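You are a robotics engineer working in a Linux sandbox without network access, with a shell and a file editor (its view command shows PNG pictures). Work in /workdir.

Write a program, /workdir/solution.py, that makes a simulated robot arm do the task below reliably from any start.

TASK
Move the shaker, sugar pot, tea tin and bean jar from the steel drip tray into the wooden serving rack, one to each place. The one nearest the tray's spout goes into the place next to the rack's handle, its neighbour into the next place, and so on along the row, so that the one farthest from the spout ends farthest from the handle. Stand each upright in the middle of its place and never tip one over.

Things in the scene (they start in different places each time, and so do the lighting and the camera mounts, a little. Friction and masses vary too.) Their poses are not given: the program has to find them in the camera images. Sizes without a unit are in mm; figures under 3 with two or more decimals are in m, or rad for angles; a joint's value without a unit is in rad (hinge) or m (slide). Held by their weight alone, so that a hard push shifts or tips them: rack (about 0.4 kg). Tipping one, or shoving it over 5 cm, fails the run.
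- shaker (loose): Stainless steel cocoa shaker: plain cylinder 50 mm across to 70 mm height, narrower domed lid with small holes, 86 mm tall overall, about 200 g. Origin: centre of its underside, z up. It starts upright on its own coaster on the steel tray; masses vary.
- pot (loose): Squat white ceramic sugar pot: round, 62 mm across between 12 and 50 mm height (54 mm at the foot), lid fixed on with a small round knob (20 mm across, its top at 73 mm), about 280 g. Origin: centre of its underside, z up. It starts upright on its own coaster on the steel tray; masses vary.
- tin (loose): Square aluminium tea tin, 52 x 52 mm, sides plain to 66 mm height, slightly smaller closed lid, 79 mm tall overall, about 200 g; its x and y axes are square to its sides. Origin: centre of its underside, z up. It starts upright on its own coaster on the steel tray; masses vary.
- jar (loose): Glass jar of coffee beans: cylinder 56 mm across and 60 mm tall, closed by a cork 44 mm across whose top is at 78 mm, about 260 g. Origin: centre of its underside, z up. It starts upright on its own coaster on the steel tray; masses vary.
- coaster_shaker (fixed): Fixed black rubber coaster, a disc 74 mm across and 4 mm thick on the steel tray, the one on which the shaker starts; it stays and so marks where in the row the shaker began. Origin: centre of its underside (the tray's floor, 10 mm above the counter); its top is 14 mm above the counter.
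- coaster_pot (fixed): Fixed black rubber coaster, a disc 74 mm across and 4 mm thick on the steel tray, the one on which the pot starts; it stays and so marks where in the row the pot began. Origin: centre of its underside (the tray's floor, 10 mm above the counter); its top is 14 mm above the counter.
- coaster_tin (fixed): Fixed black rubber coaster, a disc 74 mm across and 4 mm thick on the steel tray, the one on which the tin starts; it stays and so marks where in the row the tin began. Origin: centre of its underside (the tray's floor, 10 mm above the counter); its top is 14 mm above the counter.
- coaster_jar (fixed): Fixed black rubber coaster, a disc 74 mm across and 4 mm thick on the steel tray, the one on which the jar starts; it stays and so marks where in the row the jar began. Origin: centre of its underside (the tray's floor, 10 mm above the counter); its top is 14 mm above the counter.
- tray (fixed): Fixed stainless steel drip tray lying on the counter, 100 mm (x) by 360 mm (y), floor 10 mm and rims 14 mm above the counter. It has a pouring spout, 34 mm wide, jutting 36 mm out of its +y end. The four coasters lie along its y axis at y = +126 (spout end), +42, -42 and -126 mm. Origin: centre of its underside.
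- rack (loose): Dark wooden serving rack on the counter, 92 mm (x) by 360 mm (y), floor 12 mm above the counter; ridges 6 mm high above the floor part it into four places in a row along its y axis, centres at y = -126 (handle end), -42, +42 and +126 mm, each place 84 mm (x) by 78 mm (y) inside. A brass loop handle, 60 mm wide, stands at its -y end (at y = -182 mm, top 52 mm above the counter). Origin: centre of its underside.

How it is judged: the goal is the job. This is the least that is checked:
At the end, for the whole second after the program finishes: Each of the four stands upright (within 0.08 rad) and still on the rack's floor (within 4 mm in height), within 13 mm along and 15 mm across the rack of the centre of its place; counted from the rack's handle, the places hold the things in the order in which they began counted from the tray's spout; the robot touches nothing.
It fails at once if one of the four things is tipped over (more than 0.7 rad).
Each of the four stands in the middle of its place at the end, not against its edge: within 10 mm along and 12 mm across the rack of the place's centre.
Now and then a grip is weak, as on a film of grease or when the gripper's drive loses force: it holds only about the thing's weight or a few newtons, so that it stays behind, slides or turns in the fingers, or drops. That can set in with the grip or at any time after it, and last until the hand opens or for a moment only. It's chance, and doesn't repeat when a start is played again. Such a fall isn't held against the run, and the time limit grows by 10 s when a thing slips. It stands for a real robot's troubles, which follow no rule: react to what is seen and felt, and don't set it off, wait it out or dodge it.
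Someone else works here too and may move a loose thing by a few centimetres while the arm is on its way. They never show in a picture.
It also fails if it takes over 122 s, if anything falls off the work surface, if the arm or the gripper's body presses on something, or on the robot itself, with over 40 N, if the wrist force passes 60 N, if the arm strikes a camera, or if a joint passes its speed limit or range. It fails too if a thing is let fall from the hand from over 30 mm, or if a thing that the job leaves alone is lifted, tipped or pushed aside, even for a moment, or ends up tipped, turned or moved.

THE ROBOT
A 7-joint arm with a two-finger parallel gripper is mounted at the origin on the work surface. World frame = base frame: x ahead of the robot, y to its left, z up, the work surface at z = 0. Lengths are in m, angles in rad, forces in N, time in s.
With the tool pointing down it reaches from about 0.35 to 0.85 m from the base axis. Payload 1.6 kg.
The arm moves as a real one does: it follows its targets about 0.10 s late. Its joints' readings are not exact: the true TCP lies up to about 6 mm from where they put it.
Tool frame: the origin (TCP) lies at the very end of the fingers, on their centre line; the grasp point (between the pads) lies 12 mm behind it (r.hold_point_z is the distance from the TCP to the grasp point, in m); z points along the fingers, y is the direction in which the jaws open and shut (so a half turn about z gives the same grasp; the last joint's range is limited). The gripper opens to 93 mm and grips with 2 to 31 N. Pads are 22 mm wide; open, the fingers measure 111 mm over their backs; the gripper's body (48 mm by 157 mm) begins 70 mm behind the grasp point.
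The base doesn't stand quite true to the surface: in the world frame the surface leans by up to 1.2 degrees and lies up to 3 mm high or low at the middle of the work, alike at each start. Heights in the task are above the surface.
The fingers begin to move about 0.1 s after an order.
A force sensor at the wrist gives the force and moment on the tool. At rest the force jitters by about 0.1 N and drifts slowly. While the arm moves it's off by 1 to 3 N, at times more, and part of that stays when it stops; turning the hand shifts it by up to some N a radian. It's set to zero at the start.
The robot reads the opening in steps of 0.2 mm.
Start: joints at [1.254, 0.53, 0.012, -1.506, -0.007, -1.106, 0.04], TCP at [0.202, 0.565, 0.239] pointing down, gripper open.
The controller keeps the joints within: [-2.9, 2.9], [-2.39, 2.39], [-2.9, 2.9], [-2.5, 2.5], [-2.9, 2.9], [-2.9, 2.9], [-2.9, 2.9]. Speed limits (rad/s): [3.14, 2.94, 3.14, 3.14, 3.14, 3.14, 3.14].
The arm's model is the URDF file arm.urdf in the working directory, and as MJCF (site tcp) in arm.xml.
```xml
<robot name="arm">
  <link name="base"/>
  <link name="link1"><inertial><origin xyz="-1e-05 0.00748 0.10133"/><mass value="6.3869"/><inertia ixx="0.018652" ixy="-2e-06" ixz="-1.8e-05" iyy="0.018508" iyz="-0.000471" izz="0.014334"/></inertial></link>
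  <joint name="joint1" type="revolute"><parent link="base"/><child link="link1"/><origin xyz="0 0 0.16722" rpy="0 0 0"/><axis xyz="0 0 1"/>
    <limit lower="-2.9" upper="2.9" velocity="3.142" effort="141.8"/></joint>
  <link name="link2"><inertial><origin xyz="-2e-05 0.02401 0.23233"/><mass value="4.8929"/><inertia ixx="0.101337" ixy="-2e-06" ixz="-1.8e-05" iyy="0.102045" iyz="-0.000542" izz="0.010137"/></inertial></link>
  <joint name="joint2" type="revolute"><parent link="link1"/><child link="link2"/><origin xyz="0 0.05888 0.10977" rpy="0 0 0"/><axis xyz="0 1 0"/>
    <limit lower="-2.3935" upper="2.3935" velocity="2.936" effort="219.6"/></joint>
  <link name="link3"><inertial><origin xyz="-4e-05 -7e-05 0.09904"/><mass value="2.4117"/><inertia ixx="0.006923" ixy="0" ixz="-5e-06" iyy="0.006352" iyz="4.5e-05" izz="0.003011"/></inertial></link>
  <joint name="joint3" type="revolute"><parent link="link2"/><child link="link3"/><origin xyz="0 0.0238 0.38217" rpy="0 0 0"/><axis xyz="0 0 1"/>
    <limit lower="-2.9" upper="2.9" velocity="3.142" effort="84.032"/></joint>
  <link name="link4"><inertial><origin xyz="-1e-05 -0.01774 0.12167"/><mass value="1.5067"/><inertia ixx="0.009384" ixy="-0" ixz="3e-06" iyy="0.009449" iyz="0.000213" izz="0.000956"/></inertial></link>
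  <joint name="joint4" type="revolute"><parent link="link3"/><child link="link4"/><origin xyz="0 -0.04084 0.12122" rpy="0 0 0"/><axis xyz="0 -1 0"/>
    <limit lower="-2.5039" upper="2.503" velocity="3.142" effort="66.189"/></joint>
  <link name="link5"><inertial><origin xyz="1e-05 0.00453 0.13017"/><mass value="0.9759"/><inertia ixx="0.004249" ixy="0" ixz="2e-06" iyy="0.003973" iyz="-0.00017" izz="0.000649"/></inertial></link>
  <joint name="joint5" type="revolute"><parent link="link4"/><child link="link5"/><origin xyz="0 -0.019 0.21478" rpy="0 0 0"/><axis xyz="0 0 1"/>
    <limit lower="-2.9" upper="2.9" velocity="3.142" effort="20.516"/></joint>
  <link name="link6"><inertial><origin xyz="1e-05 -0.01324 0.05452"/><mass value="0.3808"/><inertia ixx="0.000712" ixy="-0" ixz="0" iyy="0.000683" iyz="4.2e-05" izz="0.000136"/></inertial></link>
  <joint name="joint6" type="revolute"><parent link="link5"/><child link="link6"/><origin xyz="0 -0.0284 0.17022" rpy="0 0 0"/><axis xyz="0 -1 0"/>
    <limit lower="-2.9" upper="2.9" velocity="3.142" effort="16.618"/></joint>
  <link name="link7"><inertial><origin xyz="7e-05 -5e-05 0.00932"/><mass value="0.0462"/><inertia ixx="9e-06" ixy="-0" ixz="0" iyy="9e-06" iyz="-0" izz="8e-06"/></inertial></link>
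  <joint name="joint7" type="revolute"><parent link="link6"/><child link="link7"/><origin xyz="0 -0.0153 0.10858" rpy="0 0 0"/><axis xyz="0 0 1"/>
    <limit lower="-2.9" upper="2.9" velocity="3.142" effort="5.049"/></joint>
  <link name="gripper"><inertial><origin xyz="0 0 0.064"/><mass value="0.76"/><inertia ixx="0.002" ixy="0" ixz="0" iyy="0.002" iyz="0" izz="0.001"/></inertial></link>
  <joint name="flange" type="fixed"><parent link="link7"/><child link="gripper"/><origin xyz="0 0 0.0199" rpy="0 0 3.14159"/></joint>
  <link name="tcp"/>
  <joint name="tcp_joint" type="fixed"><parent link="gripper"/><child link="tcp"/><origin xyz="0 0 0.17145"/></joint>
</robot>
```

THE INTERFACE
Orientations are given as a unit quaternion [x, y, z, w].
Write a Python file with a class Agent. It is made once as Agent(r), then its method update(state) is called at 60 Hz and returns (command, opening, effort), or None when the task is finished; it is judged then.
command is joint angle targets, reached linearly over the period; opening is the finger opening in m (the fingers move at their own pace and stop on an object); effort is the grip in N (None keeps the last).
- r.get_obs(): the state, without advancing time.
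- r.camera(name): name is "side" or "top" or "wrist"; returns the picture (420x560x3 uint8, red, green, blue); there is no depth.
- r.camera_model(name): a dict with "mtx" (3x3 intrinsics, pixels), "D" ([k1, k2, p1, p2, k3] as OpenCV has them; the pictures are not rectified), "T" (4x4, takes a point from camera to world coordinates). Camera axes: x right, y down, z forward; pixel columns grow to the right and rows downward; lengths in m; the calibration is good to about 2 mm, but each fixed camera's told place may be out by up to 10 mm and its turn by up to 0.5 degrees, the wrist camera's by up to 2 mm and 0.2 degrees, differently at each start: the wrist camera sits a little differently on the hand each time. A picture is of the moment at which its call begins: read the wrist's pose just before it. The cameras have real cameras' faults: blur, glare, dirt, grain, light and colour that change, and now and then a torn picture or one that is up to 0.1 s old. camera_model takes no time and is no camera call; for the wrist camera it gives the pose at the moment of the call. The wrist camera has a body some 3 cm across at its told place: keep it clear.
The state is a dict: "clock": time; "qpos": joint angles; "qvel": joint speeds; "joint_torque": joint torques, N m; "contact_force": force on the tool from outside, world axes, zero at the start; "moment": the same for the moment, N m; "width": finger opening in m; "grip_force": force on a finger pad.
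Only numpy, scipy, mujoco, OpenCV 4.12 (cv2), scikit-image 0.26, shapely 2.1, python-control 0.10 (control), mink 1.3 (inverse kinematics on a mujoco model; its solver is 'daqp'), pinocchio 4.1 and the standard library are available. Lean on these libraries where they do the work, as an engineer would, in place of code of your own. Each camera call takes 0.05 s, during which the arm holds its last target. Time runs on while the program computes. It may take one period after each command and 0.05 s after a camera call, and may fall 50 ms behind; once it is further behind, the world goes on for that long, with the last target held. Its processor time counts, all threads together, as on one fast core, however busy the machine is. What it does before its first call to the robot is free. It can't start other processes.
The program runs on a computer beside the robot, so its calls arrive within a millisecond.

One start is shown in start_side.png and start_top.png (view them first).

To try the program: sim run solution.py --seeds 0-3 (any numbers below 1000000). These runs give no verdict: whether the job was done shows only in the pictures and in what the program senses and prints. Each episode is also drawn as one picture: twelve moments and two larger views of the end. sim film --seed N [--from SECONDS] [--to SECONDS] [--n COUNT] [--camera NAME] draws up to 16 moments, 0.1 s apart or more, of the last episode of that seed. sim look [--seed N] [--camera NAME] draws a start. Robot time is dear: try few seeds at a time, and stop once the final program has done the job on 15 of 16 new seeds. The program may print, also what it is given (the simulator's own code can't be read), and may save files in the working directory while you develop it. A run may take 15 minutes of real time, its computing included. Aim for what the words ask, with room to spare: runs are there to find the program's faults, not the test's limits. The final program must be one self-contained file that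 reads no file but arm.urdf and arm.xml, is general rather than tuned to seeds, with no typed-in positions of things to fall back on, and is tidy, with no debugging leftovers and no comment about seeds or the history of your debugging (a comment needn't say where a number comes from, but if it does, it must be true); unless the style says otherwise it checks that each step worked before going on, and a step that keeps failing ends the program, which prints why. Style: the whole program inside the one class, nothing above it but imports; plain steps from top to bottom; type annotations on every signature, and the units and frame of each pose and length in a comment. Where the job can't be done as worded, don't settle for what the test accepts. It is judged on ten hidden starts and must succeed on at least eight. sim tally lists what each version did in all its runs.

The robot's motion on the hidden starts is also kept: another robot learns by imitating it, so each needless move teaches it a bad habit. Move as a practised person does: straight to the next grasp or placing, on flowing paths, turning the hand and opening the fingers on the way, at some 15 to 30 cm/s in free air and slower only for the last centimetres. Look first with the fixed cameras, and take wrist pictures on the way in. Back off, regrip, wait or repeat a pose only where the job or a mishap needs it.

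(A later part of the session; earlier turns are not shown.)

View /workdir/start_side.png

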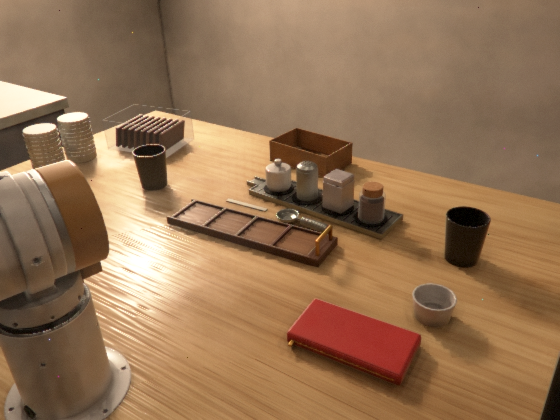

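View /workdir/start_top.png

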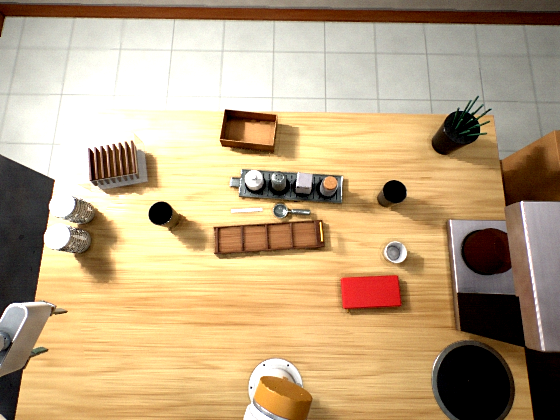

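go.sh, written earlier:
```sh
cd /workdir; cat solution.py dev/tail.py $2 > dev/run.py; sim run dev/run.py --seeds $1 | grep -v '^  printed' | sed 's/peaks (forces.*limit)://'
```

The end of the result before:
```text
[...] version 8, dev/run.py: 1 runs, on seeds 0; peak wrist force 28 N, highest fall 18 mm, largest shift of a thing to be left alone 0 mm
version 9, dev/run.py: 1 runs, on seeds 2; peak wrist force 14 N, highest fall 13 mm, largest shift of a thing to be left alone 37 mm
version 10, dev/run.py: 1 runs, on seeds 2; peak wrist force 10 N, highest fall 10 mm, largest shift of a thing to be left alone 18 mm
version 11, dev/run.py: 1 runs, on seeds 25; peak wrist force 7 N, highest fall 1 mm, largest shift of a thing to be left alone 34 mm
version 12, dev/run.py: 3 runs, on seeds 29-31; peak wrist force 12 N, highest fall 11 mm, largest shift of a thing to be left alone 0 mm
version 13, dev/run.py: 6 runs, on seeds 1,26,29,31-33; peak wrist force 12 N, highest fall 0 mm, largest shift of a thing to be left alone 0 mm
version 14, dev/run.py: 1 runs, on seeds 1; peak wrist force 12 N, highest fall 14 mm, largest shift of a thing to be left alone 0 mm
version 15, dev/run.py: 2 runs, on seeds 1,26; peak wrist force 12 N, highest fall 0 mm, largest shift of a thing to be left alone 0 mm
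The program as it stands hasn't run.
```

```bash
cd /workdir && sed -n 290,710p solution.py
```

```bash
cd /workdir && sim run solution.py --seeds 100-103
```

```text

    def slide_down(self, thing: SimpleNamespace) -> Generator[None, None, bool]:
        """Rests a badly held thing on what is below and runs the fingers down it for a new grip."""
        self.halt()
        rest = self.hand[2] - thing.pose[2] + self.standing(thing.pose)[2]  # m, world z of the hand
        if thing.lid_seen or self.load() > 1.0:
            self.head_for(self.at_height(self.hand, min(rest - 0.006, self.hand[2])), self.TOUCH_SPEED)
            while self.hand[2] > rest - 0.004 and self.mean_force(0.03)[2] < self.tare[2] - 0.3:
                self.effort = self.LIGHT_GRIP if self.hand[2] < rest + 0.010 else self.GRIP
                yield
            self.halt()
        self.opening = self.width_of(thing) + 0.012
        yield from self.wait(0.25)
        for _ in range(4):
            if self.track_thing((yield from self.look("wrist")), thing, 0.03):
                break
        else:
            return False
        grasp = self.grasp_pose(thing)
        if thing.kind != "tin":
            grasp[3] = self.hand[3]
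        if np.any(abs(self.relative(self.hand, grasp)) > (0.02, 0.006, 0.08, 0.2)):
            return False
        self.head_for(grasp, 0.7 * self.NEAR_SPEED)
        while np.linalg.norm(self.hand[:3] - grasp[:3]) > 0.003:
            if self.mean_force(0.04)[2] - self.tare[2] > 6.0:
                self.halt()
                return False
            yield
        return True

    def let_go(self, thing: SimpleNamespace, put: bool) -> Generator[None, None, None]:
        """Opens and rises off the thing; if it was `put` down, checks its place in passing."""
        self.opening = self.FULL_OPENING
        began, free = self.now, min(self.state["width"] + 0.003, self.FULL_OPENING - 0.003)  # s, m
        while self.state["width"] < free:
            if self.now - began > 2.0:
                raise RuntimeError("the fingers do not open")
            yield
        thing.released = True
        hover = self.rack[2] + self.HOVER  # m, world z
        self.head_for(self.at_height(self.lead, hover), self.FREE_SPEED)
        while self.lead[2] < hover - 0.001:
            yield
        if not put:
            return
        for following in [t for t in self.things if t is not thing and not t.placed][:1]:
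            self.head_for(self.at_height(self.grasp_pose(following), hover), self.FREE_SPEED)
        yield from self.wait(0.36)  # by then the hand has caught up in height
        for _ in range(3):
            if self.check_place((yield from self.look("wrist")), thing):
                return

    def find_strays(self) -> Generator[None, None, list[SimpleNamespace]]:
        """The things that the fixed cameras show clearly better off their places than in them."""
        things = self.things[:-1]  # the last one is under the hand and has just been checked
        doubt = np.zeros(len(things))
        for camera in ("side", "top"):
            picture = yield from self.look(camera)
            rack, _ = self.fit(picture, "rack", self.rack, 0.04, 0.0, 0.0, self.bodies())
            places = [self.compose(rack, (0.0, t.place, self.RACK_FLOOR, 0.0)) for t in things]
            best = [self.fit(picture, t.kind, p, 0.036, 0.0, 0.0) for t, p in zip(things, places)]
            error = np.median([pose - p for (pose, _), p in zip(best, places)], axis=0)  # the camera's
            yield
            for i, (thing, place, (pose, score)) in enumerate(zip(things, places, best)):
                if np.linalg.norm((pose - place - error)[:2]) > 0.010:
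                    doubt[i] += score - self.fit(picture, thing.kind, place + error, 0.002, 0.0, 0.0)[1]
        return [t for t, d in zip(things, doubt) if d > 0.28]

    # ------------------------------------------------------------------ where the hand belongs

    def width_of(self, thing: SimpleNamespace) -> float:
        return 2 * max(half for half, _ in self.PROFILE[thing.kind])  # m

    def grasp_pose(self, thing: SimpleNamespace) -> np.ndarray:
        """Hand pose that grips the thing with the jaws across its row."""
        rows = (self.tray, self.rack)
        row = rows[np.argmin([abs(self.relative(pose, thing.pose)[0]) for pose in rows])]
        yaw = self.nearest(row[3] + np.pi / 2, self.lead[3], np.pi)
        if thing.kind == "tin":
            yaw = self.nearest(thing.pose[3], yaw, np.pi / 2)
        height = self.GRASP_HEIGHT[thing.kind] - self.r.hold_point_z  # m, own frame
        return np.array([*thing.pose[:2], self.standing(thing.pose)[2] + height, yaw])

    def release_pose(self, thing: SimpleNamespace, height: float) -> np.ndarray:
        """Hand pose that holds the thing over its place, `height` m above the counter."""
        centre = self.compose(self.rack, (0.0, thing.place, 0.0, np.pi / 2))
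        centre[3] = self.nearest(centre[3], self.lead[3], np.pi)
        centre[2] = thing.level + height + thing.slid
        return self.compose(centre, (*-thing.in_hand[:3], 0.0))

    def held_pose(self, thing: SimpleNamespace, hand: np.ndarray) -> np.ndarray:
        """The pose of the held thing when the hand is at the pose `hand`."""
        return self.compose(hand, thing.in_hand - (0.0, 0.0, thing.slid, 0.0))

    def standing(self, pose: np.ndarray) -> np.ndarray:
        """The pose brought down on to the tray, the rack or the counter, whichever is below."""
        for base, height in ((self.tray, self.COASTER_TOP), (self.rack, self.RACK_FLOOR)):
            if np.all(abs(self.relative(base, pose)[:2]) < (0.055, 0.185)):
                return self.at_height(pose, self.rack[2] + height)
        return self.at_height(pose, self.rack[2])

    # ------------------------------------------------------------------ feeling

    def sense(self, state: dict) -> None:
        self.state, self.now = state, state["clock"]
        self.measured.update(state["qpos"])
        tool = self.measured.get_transform_frame_to_world("tcp", "site").as_matrix()  # m, to world
        yaw = np.arctan2(tool[1, 0], tool[0, 0])
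        if self.history:
            yaw = self.nearest(yaw, self.hand[3], 2 * np.pi)
        self.hand = np.array([*tool[:3, 3], yaw])  # pose, world frame
        self.pad_forces.append(state["grip_force"])
        self.history.append((self.now, self.hand, np.array(state["contact_force"])))

    def mean_force(self, span: float) -> np.ndarray:
        """Wrist force in N, world axes, over the last `span` s."""
        return np.mean([force for time, _, force in self.history if time >= self.now - span], axis=0)

    def load(self) -> float:
        """Weight in N that hangs on the hand."""
        return self.tare[2] - self.mean_force(0.12)[2]

    def firm(self) -> bool:
        return max(self.pad_forces) > 0.6 * self.GRIP

    def grip_troubled(self, thing: SimpleNamespace) -> bool:
        dragging = np.linalg.norm(self.mean_force(0.06)[:2] - self.tare[:2]) > 5.0
        return dragging or self.load() < 0.25 or abs(self.state["width"] - thing.gripped_width) > 0.002

    # ------------------------------------------------------------------ moving

    def head_for(self, goal: np.ndarray, speed: float, obstacles: Sequence[np.ndarray] = ()) -> None:
        """Sends the hand to a pose at `speed` m/s, round the things at the poses `obstacles`."""
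        self.goal, self.speed, self.obstacles = goal, speed, list(obstacles)

    def halt(self) -> None:
        """Holds the hand where it is now."""
        self.goal, self.lead = self.hand.copy(), self.hand.copy()  # poses, world frame
        self.trail = deque([self.lead] * len(self.window), maxlen=len(self.window))
        self.moved_at = self.now - self.PERIOD

    def wait(self, span: float) -> Generator[None, None, None]:
        end = self.now + span  # s
        while self.now < end:
            yield

    def joint_targets(self) -> np.ndarray:
        """Advances the lead and returns the joint angles (rad) for its smoothed trail."""
        for _ in range(min(round((self.now - self.moved_at) / self.PERIOD), 6)):
            way = self.goal - self.lead
            length = max(np.linalg.norm(way[:3]), 0.2 * abs(way[3]), 1e-9)  # m
            way[:2] = self.steer(way[:2])
            step = self.speed * self.PERIOD  # m
            self.lead = self.goal.copy() if length <= step else self.lead + way * step / length
            self.trail.append(self.lead)
        self.moved_at = self.now
        trail = np.array(self.trail)
        pose = self.window @ trail
        if self.about_to_look:  # the target stands still during a picture: aim at the middle of that
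            pose = pose + 1.5 * self.window[1:] @ np.diff(trail, axis=0)
        target = np.eye(4)  # tool frame to world frame
        target[:3, :3], target[:3, 3] = self.rotation(pose[3]) * (1, -1, -1), pose[:3]
        self.tcp_task.set_target(mink.SE3.from_matrix(target))
        for _ in range(2):
            change = mink.solve_ik(self.commanded, [self.tcp_task, self.elbow_task], 1.0, "daqp",
                                   damping=1e-6, limits=self.limits)
            self.commanded.integrate_inplace(change, 1.0)
        return self.commanded.q

    def steer(self, way: np.ndarray) -> np.ndarray:
        """Bends `way` (m, world xy) to the tangent of any keep-out ellipse that it would cross."""
        squeeze = np.diag([1.0, 0.8]) @ self.rotation(self.lead[3])[:2, :2].T  # wider at the fingers
        ahead = squeeze @ way
        heading = np.arctan2(ahead[1], ahead[0])
        centres = [squeeze @ (pose[:2] - self.lead[:2]) for pose in self.obstacles]
        for centre in sorted(centres, key=np.linalg.norm):
            radius = min(0.082, np.linalg.norm(ahead - centre) - 0.004)  # m
            distance, bearing = np.linalg.norm(centre), np.arctan2(centre[1], centre[0])
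            blocked = np.arcsin(np.clip(radius / distance, 0.0, 1.0))  # rad, half angle
            off = self.nearest(heading - bearing, 0.0, 2 * np.pi)
            if abs(off) < blocked and ahead @ ahead > distance**2 - radius**2:
                heading = bearing + np.copysign(blocked, off)
        bent = np.linalg.solve(squeeze, (np.cos(heading), np.sin(heading)))
        return bent * np.linalg.norm(way) / np.linalg.norm(bent)

    # ------------------------------------------------------------------ keeping track

    def read_scene(self, pictures: Sequence[SimpleNamespace]) -> bool:
        """Sets the tray, the rack and the things, listed from the spout on."""
        rough_tray, rough_rack = self.search_counter(pictures)
        rough_rack = self.recount(pictures, rough_rack, ())
        readings, spout, handle = [], 0.0, 0.0
        for picture in pictures:
            tray, tray_score = self.fit(picture, "tray", rough_tray, 0.04, 0.066, 0.0)
            rack, rack_score = self.fit(picture, "rack", rough_rack, 0.04, 0.066, 0.0)
            readings.append((min(tray_score, rack_score), tray, rack))
            for end in (1, -1):  # the spout is greyer than the counter, the handle yellower
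                patch = self.ring(0.008, 0.010, 8)[0] + (0.0, 0.198 * end, 0.0)  # m, own frame
                greyness = self.colour(picture, self.place_points(tray, patch)) @ (-1.0, 0.0, 0.8)
                bars = [self.line((-0.025, y * end, 0.049), (0.025, y * end, 0.049), 8)[0]
                        for y in np.linspace(-0.188, -0.176, 5)]  # m, own frame
                yellowness = max(self.colour(picture, self.place_points(rack, bar)) @ (0.5, 0.5, -1.0)
                                 for bar in bars)
                spout += end * tray_score * greyness
                handle += end * rack_score * yellowness
        score, self.tray, self.rack = readings[np.argmax([reading[0] for reading in readings])]
        self.tray[3] += np.pi * (spout < 0)
        self.rack[3] += np.pi * (handle < 0)
        self.registered = False
        self.last_seen = np.zeros(4)  # pose, world frame, from the latest wrist picture
        # Each thing counts as the widest kind until the wrist camera has told what it is.
        self.things = [SimpleNamespace(pose=self.compose(self.tray, (0.0, -y, self.COASTER_TOP, 0.0)),
                                       place=y, kind="pot", known=False, placed=False, released=False,
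                                       likeness=dict.fromkeys(self.PROFILE, 0.0)) for y in self.ROW]
        return score > 0.35

    def recount(self, pictures: Sequence[SimpleNamespace], rack: np.ndarray,
                bodies: Sequence[np.ndarray]) -> np.ndarray:
        """The pose `rack`, or that pose one place on or back if the whole rack fits better there."""
        def score(places: int) -> float:
            pose = self.compose(rack, (0.0, places * self.PITCH, 0.0, 0.0))
            scores = [self.fit(p, "rack", pose, 0.034, 0.033, 0.0, bodies)[1] for p in pictures]
            return np.mean(scores) - 0.02 * abs(places)

        return self.compose(rack, (0.0, max((0, -1, 1), key=score) * self.PITCH, 0.0, 0.0))

    def register(self, picture: SimpleNamespace) -> None:
        """Takes the fixed camera's error out of all poses, going by the tray, which is fixed."""
        tray, score = self.fit(picture, "tray", self.tray, 0.045, 0.1, 0.005)
        if score > 0.7:
            spout = (0.0, 0.15, 0.0)  # m, tray's own frame: the part that is in the picture
            error = self.place_points(tray, spout) - self.place_points(self.tray, spout)  # m, world
            self.registered = np.linalg.norm(error[:2]) < 0.003
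            self.rack[:2] += error[:2]
            for thing in self.things:
                if not thing.known:
                    thing.pose = self.compose(tray, self.relative(self.tray, thing.pose))
            self.tray = tray

    def identify(self, picture: SimpleNamespace, thing: SimpleNamespace) -> Generator[None, None, None]:
        """Tries the kinds that are still unclaimed on the thing, until one clearly fits best."""
        kinds = [k for k in self.PROFILE if not any(t.known and t.kind == k for t in self.things)]
        for kind in kinds if len(kinds) > 1 else ():
            _, score = self.fit(picture, kind, self.standing(thing.pose), 0.04, self.TURN[kind], 0.002)
            poor, good = self.SCORES[kind]
            thing.likeness[kind] += max(score - poor, 0.0) / (good - poor)
            yield
        thing.kind, *rivals = sorted(kinds, key=thing.likeness.get, reverse=True)
        thing.known = all(thing.likeness[thing.kind] > thing.likeness[k] + 0.5 for k in rivals)

    def staleness(self, picture: SimpleNamespace, change: np.ndarray) -> np.ndarray:
        """The part of a change of pose (world axes) that an old picture would explain."""
        travel = picture.travel
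        return np.append(travel * np.clip(change[:3] @ travel / (travel @ travel + 1e-9), 0, 1), 0.0)

    def absorb(self, picture: SimpleNamespace, known: np.ndarray, seen: np.ndarray) -> bool:
        """Moves the pose `known` towards the pose `seen`; true if the two agreed.

        What an old picture would explain is left out, and a jump counts once it is seen twice.
        """
        change = seen - known
        if np.linalg.norm(change[:3]) > 0.004:
            change -= self.staleness(picture, change)
        agreed = np.linalg.norm(change[:2]) < 0.012
        if agreed:
            known += change * (0.7, 0.7, 0.25, 0.6)
        else:
            if np.linalg.norm(seen[:2] - self.last_seen[:2]) < 0.006:
                known[[0, 1, 3]] = seen[[0, 1, 3]]
            self.looked_at = -np.inf
        self.last_seen = seen
        return agreed

    def spot(self, picture: SimpleNamespace, thing: SimpleNamespace, reach: float) -> np.ndarray | None:
        """The pose of a standing thing, if it is seen within `reach` m of where it should be."""
        guess = self.standing(thing.pose)
        pose, score = self.fit(picture, thing.kind, guess, reach, self.TURN[thing.kind],
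                               0.002 + abs(picture.travel[2]) / 8)
        expected = np.linalg.norm(pose[:2] - guess[:2]) < 0.008  # then a fainter match will do
        return pose if score > self.SCORES[thing.kind][0] + (0.0 if expected else 0.1) else None

    def track_thing(self, picture: SimpleNamespace, thing: SimpleNamespace, reach: float) -> bool:
        """Updates a standing thing; true if it is where it was expected."""
        pose = self.spot(picture, thing, reach)
        thing.pose = self.standing(thing.pose)
        return pose is not None and self.absorb(picture, thing.pose, self.standing(pose))

    def track_rack(self, picture: SimpleNamespace) -> Generator[None, None, bool]:
        """Updates the rack and what stands in it; true if it is where it was expected."""
        if abs(self.relative(self.rack, picture.hand)[0]) > 0.13:
            return False
        pose, score = self.fit(picture, "rack", self.rack, 0.05, 0.1, 0.004, self.bodies())
        if score < 0.5:
            return False
        before = self.rack.copy()
        agreed = self.absorb(picture, self.rack, pose)
        if abs(self.relative(before, self.rack)[1]) > 0.03:  # from close by, all places look alike
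            self.rack = self.recount([(yield from self.look("side"))], self.rack, self.bodies())
        for thing in self.things:
            if thing.placed:
                thing.pose = self.compose(self.rack, self.relative(before, thing.pose))
        return agreed

    def track_slip(self, picture: SimpleNamespace, thing: SimpleNamespace) -> bool:
        """Measures how far the held thing's top has sunk; false if it has sunk fast or far."""
        top = 0.060 if thing.kind == "pot" else self.PROFILE[thing.kind][-1][1]  # m, own frame
        patch = self.box(np.arange(-0.012, self.width_of(thing) / 2 + 0.003, 0.001),
                         self.steps_within(0.014, 0.002), (thing.in_hand[2] + top,))  # m, hand's frame
        slides = np.arange(0.0, 0.046, 0.001)  # m
        points = self.place_points(picture.hand, patch) - slides[:, None, None] * (0.0, 0.0, 1.0)
        looks = cv2.remap(picture.dy, self.project(picture, points), None, cv2.INTER_LINEAR)
        looks = (looks / np.hypot(looks, 0.02)).reshape(len(slides), -1)
        looks -= looks.mean(axis=1, keepdims=True)
        looks /= np.linalg.norm(looks, axis=1, keepdims=True) + 1e-9
        if thing.lid is None:
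            thing.lid = looks[0]
        likeness = looks @ thing.lid
        before = round(thing.slid / 0.001)
        now = likeness.argmax() if likeness.max() > max(0.5, likeness[before] + 0.1) else before
        thing.lid_seen = likeness[now] > 0.5
        thing.slid, thing.lid = slides[now], 0.75 * thing.lid + 0.25 * looks[now]
        thing.lid /= np.linalg.norm(thing.lid) + 1e-9
        thing.pose = self.held_pose(thing, picture.hand)
        return thing.slid - slides[before] < 0.008 and thing.slid < 0.022

    def check_place(self, picture: SimpleNamespace, thing: SimpleNamespace) -> bool:
        """Measures the thing against the rack in one picture, and notes if it is in its place."""
        pose = self.spot(picture, thing, 0.035)
        if pose is None:
            return False
        expected = self.rack + self.staleness(picture, pose - self.standing(thing.pose))
        rack, score = self.fit(picture, "rack", expected, 0.014, 0.033, 0.002, self.bodies())
        rack = rack if score > 0.4 else expected  # the things can hide nearly all of it
        thing.offset = self.relative(rack, pose)[:2] - (0.0, thing.place)  # m, rack's own frame
        thing.placed = bool(np.all(abs(thing.offset) < self.TOLERANCE))
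        return thing.placed

    # ------------------------------------------------------------------ pictures

    def look_due(self) -> bool:
        return self.now - self.looked_at >= self.LOOK_EVERY

    def look(self, camera: str) -> Generator[None, None, SimpleNamespace]:
        self.about_to_look = True
        yield
        self.about_to_look = False
        self.looked_at = self.now
        lens = self.r.camera_model(camera)
        picture = self.develop(camera, lens, self.r.camera(camera))
        self.sense(self.r.get_obs())
        return picture

    def develop(self, camera: str, lens: dict, image: np.ndarray) -> SimpleNamespace:
        """Rectifies a picture, finds its edges and masks the gripper out."""
        if camera not in self.lenses:
            self.lenses[camera] = cv2.initUndistortRectifyMap(
                lens["mtx"], lens["D"], None, lens["mtx"], image.shape[1::-1], cv2.CV_16SC2)
        image = cv2.remap(image, *self.lenses[camera], cv2.INTER_LINEAR, None, cv2.BORDER_REPLICATE)
        log = cv2.LUT(image, np.log(np.arange(256, dtype=np.float32) + 15))
        log = cv2.GaussianBlur(log, (0, 0), 1.2 if camera == "wrist" else 0.7)
        earlier = next(hand for time, hand, _ in self.history if time >= self.now - 0.12)
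        picture = SimpleNamespace(
            camera=camera, log=log, hand=self.hand,
            eye=lens["T"][:3, 3],  # m, world frame
            matrix=lens["mtx"] @ np.linalg.inv(lens["T"])[:3],  # world frame to pixels
            travel=(self.hand - earlier)[:3],  # m, world axes: how far an old picture may be out
            dx=cv2.Sobel(log, -1, 1, 0, scale=1 / 8), dy=cv2.Sobel(log, -1, 0, 1, scale=1 / 8),
            faint=0.012 if camera == "wrist" else 0.04,  # slope of the log per pixel
            clear=cv2.copyMakeBorder(np.ones(np.subtract(image.shape[:2], 8), np.uint8),
                                     4, 4, 4, 4, cv2.BORDER_CONSTANT))
        half = self.state["width"] / 2  # m
        parts = [self.box((-0.024, 0.024), (-0.08, 0.08), (0.0855, 0.12))]  # m, hand's own frame
        for side in (-1, 1):
            parts.append(self.box((-0.012, 0.012), (side * (half - 0.001), side * (half + 0.011)),
                                  (-0.001, 0.08)))
            parts.append(self.box((-0.014, 0.014), (side * half, side * 0.08), (0.064, 0.08)))
        for part in parts:
            self.blank(picture, picture.clear, self.place_points(self.hand, part))
        return picture

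    def project(self, picture: SimpleNamespace, points: np.ndarray) -> np.ndarray:
        """Pixels of points given in m in the world frame."""
        rays = points @ picture.matrix[:, :3].T + picture.matrix[:, 3]
        return (rays[..., :2] / np.maximum(rays[..., 2:], 0.01)).astype(np.float32)

    def blank(self, picture: SimpleNamespace, mask: np.ndarray, points: np.ndarray) -> None:
        """Clears `mask` behind the convex body with the corners `points` (m, world frame)."""
        pixels = self.project(picture, points).clip(-3000, 3000).round().astype(np.int32)
        cv2.fillConvexPoly(mask, cv2.convexHull(pixels), 0)

    def colour(self, picture: SimpleNamespace, points: np.ndarray) -> np.ndarray:
        """Mean log(red, green, blue) at points given in m in the world frame."""
        pixels = self.project(picture, points)[None]
        return cv2.remap(picture.log, pixels, None, cv2.INTER_LINEAR)[0].mean(axis=0)

    def search_counter(self, pictures: Sequence[SimpleNamespace]) -> tuple[np.ndarray, np.ndarray]:
        """Rough poses of the tray and the rack, up to a half turn, anywhere before the robot."""
        cell, half = 0.006, 35  # m, and cells from a pattern's middle to its border
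        xs, ys = np.arange(0.12, 1.02, cell), np.arange(-0.6, 0.6, cell)  # m, world frame
        ground = np.stack(np.broadcast_arrays(xs[:, None], ys, self.COASTER_TOP), axis=-1)
        plans = [cv2.remap(picture.log, self.project(picture, ground), None, cv2.INTER_LINEAR, None,
                           cv2.BORDER_REPLICATE) for picture in pictures]
        layers = {kind: [plan @ np.float32(self.CONTRAST[picture.camera, kind])
                         for picture, plan in zip(pictures, plans)] for kind in ("tray", "rack")}
        layers["rack"] = [cv2.GaussianBlur(cv2.morphologyEx(layer, cv2.MORPH_BLACKHAT, np.ones((5, 5))),
                                           (0, 0), 0.8) for layer in layers["rack"]]  # thin dark lines
        span = np.arange(-half, half + 1) * cell  # m
        patch = np.stack(np.broadcast_arrays(span[:, None], span, 0.0), axis=-1)
        slack = np.ones((5, 5))  # cells: the cameras do not quite agree
        best = {"tray": (-np.inf, np.zeros(4)), "rack": (-np.inf, np.zeros(4))}
        for yaw in np.radians(np.arange(-90, 90, 6)):
            x, y, _ = np.abs(patch @ self.rotation(yaw)).transpose(2, 0, 1)  # m, own frame
            frame = np.float32((x < 0.066) & (y < 0.2))
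            floors = (x < 0.038) & (abs(y % self.PITCH - self.PITCH / 2) < 0.036) & (y < 0.165)
            patterns = {"tray": 1.0 * ((x < 0.05) & (y < 0.18)),
                        "rack": 1.0 * ((x < 0.050) & (y < 0.182) & ~floors)}
            for kind, pattern in patterns.items():
                pattern = np.float32(pattern - pattern[frame > 0].mean()) * frame
                total = 0.0
                for layer in layers[kind]:
```

```text
seed 100: ran (23.92 s, 0.28 s of it while the program computed)
  peaks (forces smoothed over 0.04 s; joint_speed as a share of its limit): {'wrist_N': 11.88, 'joint_speed': 0.31}
  printed:
    Done. From the handle on, with mm off centre across/along the rack: tin -0/-2, shaker +1/-2, pot +0/+2, jar +0/+2
seed 101: ran (23.1 s, 0.28 s of it while the program computed)
  peaks (forces smoothed over 0.04 s; joint_speed as a share of its limit): {'wrist_N': 12.59, 'joint_speed': 0.28}
  printed:
    Done. From the handle on, with mm off centre across/along the rack: jar -0/-4, shaker -1/-1, tin -1/+1, pot -2/-1
seed 102: ran (23.55 s, 0.28 s of it while the program computed)
  peaks (forces smoothed over 0.04 s; joint_speed as a share of its limit): {'wrist_N': 11.47, 'joint_speed': 0.29}; upsets: ['rack was moved 26 mm at 3.1 s']
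  printed:
    Done. From the handle on, with mm off centre across/along the rack: shaker +1/-4, pot +0/+0, jar -0/+2, tin -1/+1
seed 103: ran (7.38 s, 0.28 s of it while the program computed)
  peaks (forces smoothed over 0.04 s; joint_speed as a share of its limit): {'wrist_N': 1.23, 'joint_speed': 0.34}; upsets: ['rack was moved 18 mm at 2.3 s']
  printed:
    Stopped at 6.1 s: the shaker is not to be seen standing upright
seed 100 drawn, picture: /workdir/pics/film_68_100.png
seed 101 drawn, picture: /workdir/pics/film_68_101.png
seed 102 drawn, picture: /workdir/pics/film_68_102.png
seed 103 drawn, picture: /workdir/pics/film_68_103.png
4 run
```

View /workdir/pics/film_68_103.png

```bash
cd /workdir && cat dev/go.sh dev/tail.py dev/show.py dev/sum.py; cat /tmp/lib.py; ls dev data | head -150
```

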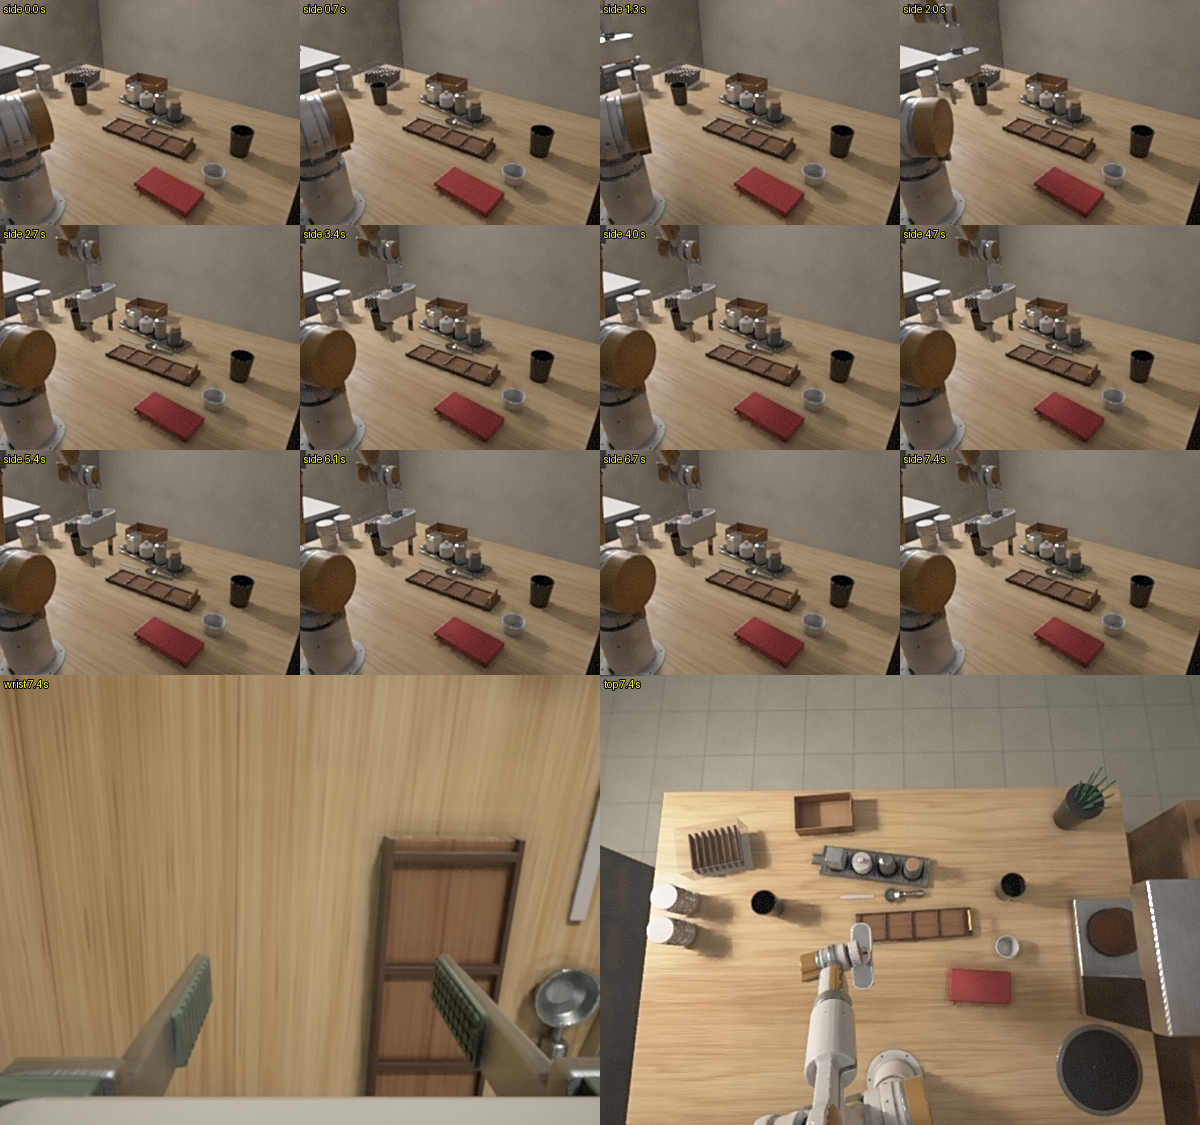

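```text
cd /workdir; cat solution.py dev/tail.py $2 > dev/run.py; sim run dev/run.py --seeds $1 | grep -v '^  printed' | sed 's/peaks (forces.*limit)://'


import pickle, time as _t
_Base = Agent
class Agent(_Base):
    FAULT = None
    def __init__(self, r):
        super().__init__(r); self.L=[]; self.P=[]; self.FITS=[]; self.EV=[]; self.SL=[]; self.phase=''
    def develop(self, camera, lens, image):
        p=super().develop(camera,lens,image); p.idx=len(self.P)
        self.P.append((camera,lens,image,self.state,self.phase,p.travel)); return p
    def fit(self, picture, kind, guess, *a, **k):
        p,s=super().fit(picture,kind,guess,*a,**k); self.FITS.append((picture.idx,kind,guess.copy(),p.copy(),s,a,k)); return p,s
    def check_place(self,p,t):
        t.offset=None; r=super().check_place(p,t); self.EV.append((self.now,'check',t.kind,t.offset,r)); return r
    def track_slip(self,p,t):
        r=super().track_slip(p,t); self.dbg2=(t.slid,1); self.SL.append((self.now,*self.dbg2)); return r
    def still_held(self,t):
        print(f'{self.now:.2f} HALT load {self.load():.1f} F',self.mean_force(.06)-self.tare,self.state['width'],self.state['grip_force'],self.dbg2); return (yield from super().still_held(t))
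    def update(self, state):
        t=_t.process_time(); self.sense(state); self.history.pop(); self.pad_forces.pop(); H=self.hand.copy(); out=super().update(state)
        g=self.steps; names=[]
        while g is not None and g.gi_frame is not None: names.append(g.gi_code.co_name); g=g.gi_yieldfrom
        self.phase='/'.join(n for n in names if n not in('job','transfer','look','wait'))
        self.L.append((state,H,self.lead.copy(),self.phase,self.tare.copy(),_t.process_time()-t))
        if out is None:
            k=int(self.P[0][2].astype(int).sum()%100000)
            print('log',k,'doubt',np.round(getattr(self,'dbg3',0),2),'slip',np.round([max(s[1] for s in self.SL)*1000,min(s[2] for s in self.SL)],2) if self.SL else '',[ (e[2],None if e[3] is None else np.round(e[3]*1000,1).tolist()) for e in self.EV])
            pickle.dump(dict(L=self.L,P=self.P,F=self.FITS,EV=self.EV,SL=self.SL),open(f'/workdir/data/r_{k}.pkl','wb'))
        elif self.FAULT: out=self.FAULT(out)
        return out
import sys;sys.path.insert(0,'.')
from solution import *
import pickle
import matplotlib; matplotlib.use('agg'); import matplotlib.pyplot as plt
np.set_printoptions(precision=1,suppress=True,linewidth=200)
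D=pickle.load(open(f'data/r_{sys.argv[1]}.pkl','rb'));L=D['L']
t0,t1=(float(sys.argv[2]),float(sys.argv[3])) if len(sys.argv)>2 else (0,999)
L=[l for l in L if t0<=l[0]['clock']<=t1]
t=np.array([l[0]['clock'] for l in L]);H=np.array([l[1] for l in L]);F=np.array([l[0]['contact_force']-l[4] for l in L])
f,a=plt.subplots(5,figsize=(18,14))
a[0].plot(t,H[:,2]);a[0].plot(t,[l[2][2] for l in L],lw=.5);a[1].plot(t[1:],np.linalg.norm(np.diff(H[:,:3],axis=0),axis=1)/np.diff(t));a[2].plot(t,F);a[2].set_ylim(-6,10)
a[3].plot(t,[l[0]['width']*1000 for l in L]);a[3].plot(t,[l[0]['grip_force'] for l in L]);a[4].plot(H[:,1],H[:,0]);a[4].axis('equal')
for i,l in enumerate(L):
    if l[3]!=L[i-1][3]:a[0].text(t[i],.15,l[3],rotation=90,fontsize=8);[x.axvline(t[i],c='k',lw=.3) for x in a[:4]]
for x in a:x.grid()
plt.tight_layout();plt.savefig('/tmp/m.png')
A=Agent(None);tiles=[]
for i,(c,lens,img,st,ph,tr) in enumerate(D['P']):
    if not t0<=st['clock']<=t1:continue
    A.sense(st);pic=A.develop(c,lens,img);im=(np.exp(pic.log)-15).clip(0,255).astype('u1');im[pic.clear==0]//=2
    for idx,k,g,p,s,*_ in D['F']:
        if idx==i:
            print(f"{i} {st['clock']:.2f} {ph:10} {c} {k:6} {s:.2f}",p*1000,'d',(p-g)*1000,'trav',tr*1000, ('hand',A.relative(A.hand,p)*1000) if k not in('rack','tray') else '')
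            if s>.4:
                for u in A.edges_in(pic,k,p)[1].clip(-999,999):cv2.circle(im,(int(u[0]*16),int(u[1]*16)),20,(0,255,0) if k in('rack','tray') else (255,0,0),-1,cv2.LINE_AA,4)
    cv2.putText(im,f"{i} {st['clock']:.2f} {ph}",(5,25),0,.8,(255,255,0),2);tiles.append(cv2.resize(im,(400,300),interpolation=cv2.INTER_AREA))
tiles=tiles[:30]
while len(tiles)%5:tiles.append(tiles[0]*0)
cv2.imwrite('/tmp/m1.png',np.vstack([np.hstack(tiles[i:i+5]) for i in range(0,len(tiles),5)])[...,::-1])
import sys,pickle,numpy as np
np.set_printoptions(precision=1,suppress=True,linewidth=200)
for k in sys.argv[1:]:
    D=pickle.load(open(f'data/r_{k}.pkl','rb'));L=D['L'];print('==',k)
    t=np.array([l[0]['clock'] for l in L]);H=np.array([l[1] for l in L]);F=np.array([l[0]['contact_force']-l[4] for l in L]);ph=[l[3].split('/')[0] for l in L]
    for i in range(1,len(L)-1):
        if ph[i]!=ph[i-1] and ph[i-1] in('grip','set_down'):
            j=max(k for k in range(i) if ph[k]!=ph[i-1]);w=F[i-5:i+20]
            print(f'{ph[i-1]:9} t {t[i]:.2f} dur {t[i]-t[j]:.2f} hand',H[i,:3]*1000,'vz',round((H[i-1,2]-H[i-4,2])/(t[i-1]-t[i-4])*1000),'peak',w[np.linalg.norm(w,axis=1).argmax()])
s=open('/workdir/solution.py').read()
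def between(a,b,new):
    global s
    i=s.index(a);j=s.index(b,i);s=s[:i]+new+s[j:]
def rep(a,b):
    global s
    assert s.count(a)==1,(s.count(a),a)
    s=s.replace(a,b)
def save(): open('/workdir/solution.py','w').write(s)
data:
p0_0.pkl
p0_1.pkl
p0_2.pkl
p0_20951.pkl
p0_3.pkl
p0_44688.pkl
p0_44902.pkl
p0_45428.pkl
p0_45590.pkl
p0_5226.pkl
p0_5381.pkl
p0_55843.pkl
p0_56639.pkl
p0_57715.pkl
p0_57806.pkl
p0_58061.pkl
p0_605.pkl
p0_61977.pkl
p0_61997.pkl
p0_67206.pkl
p0_70047.pkl
p0_73882.pkl
p0_76311.pkl
p0_83790.pkl
p1_29627.pkl
p1_44688.pkl
p1_51662.pkl
p1_54000.pkl
p1_56639.pkl
p1_93690.pkl
r_12246.pkl
r_1651.pkl
r_18482.pkl
r_28648.pkl
r_31580.pkl
r_33635.pkl
r_54229.pkl
r_54370.pkl
r_59146.pkl
r_61360.pkl
r_61699.pkl
r_73695.pkl
r_79372.pkl
r_80353.pkl
r_83654.pkl
r_87482.pkl
r_87618.pkl
r_94869.pkl

dev:
audit.py
coarse.py
fault.py
fault_t.py
go.sh
probe0.py
probe1.py
run.py
show.py
sum.py
t1.py
t2.py
t3.py
tail.py
vis.py
```

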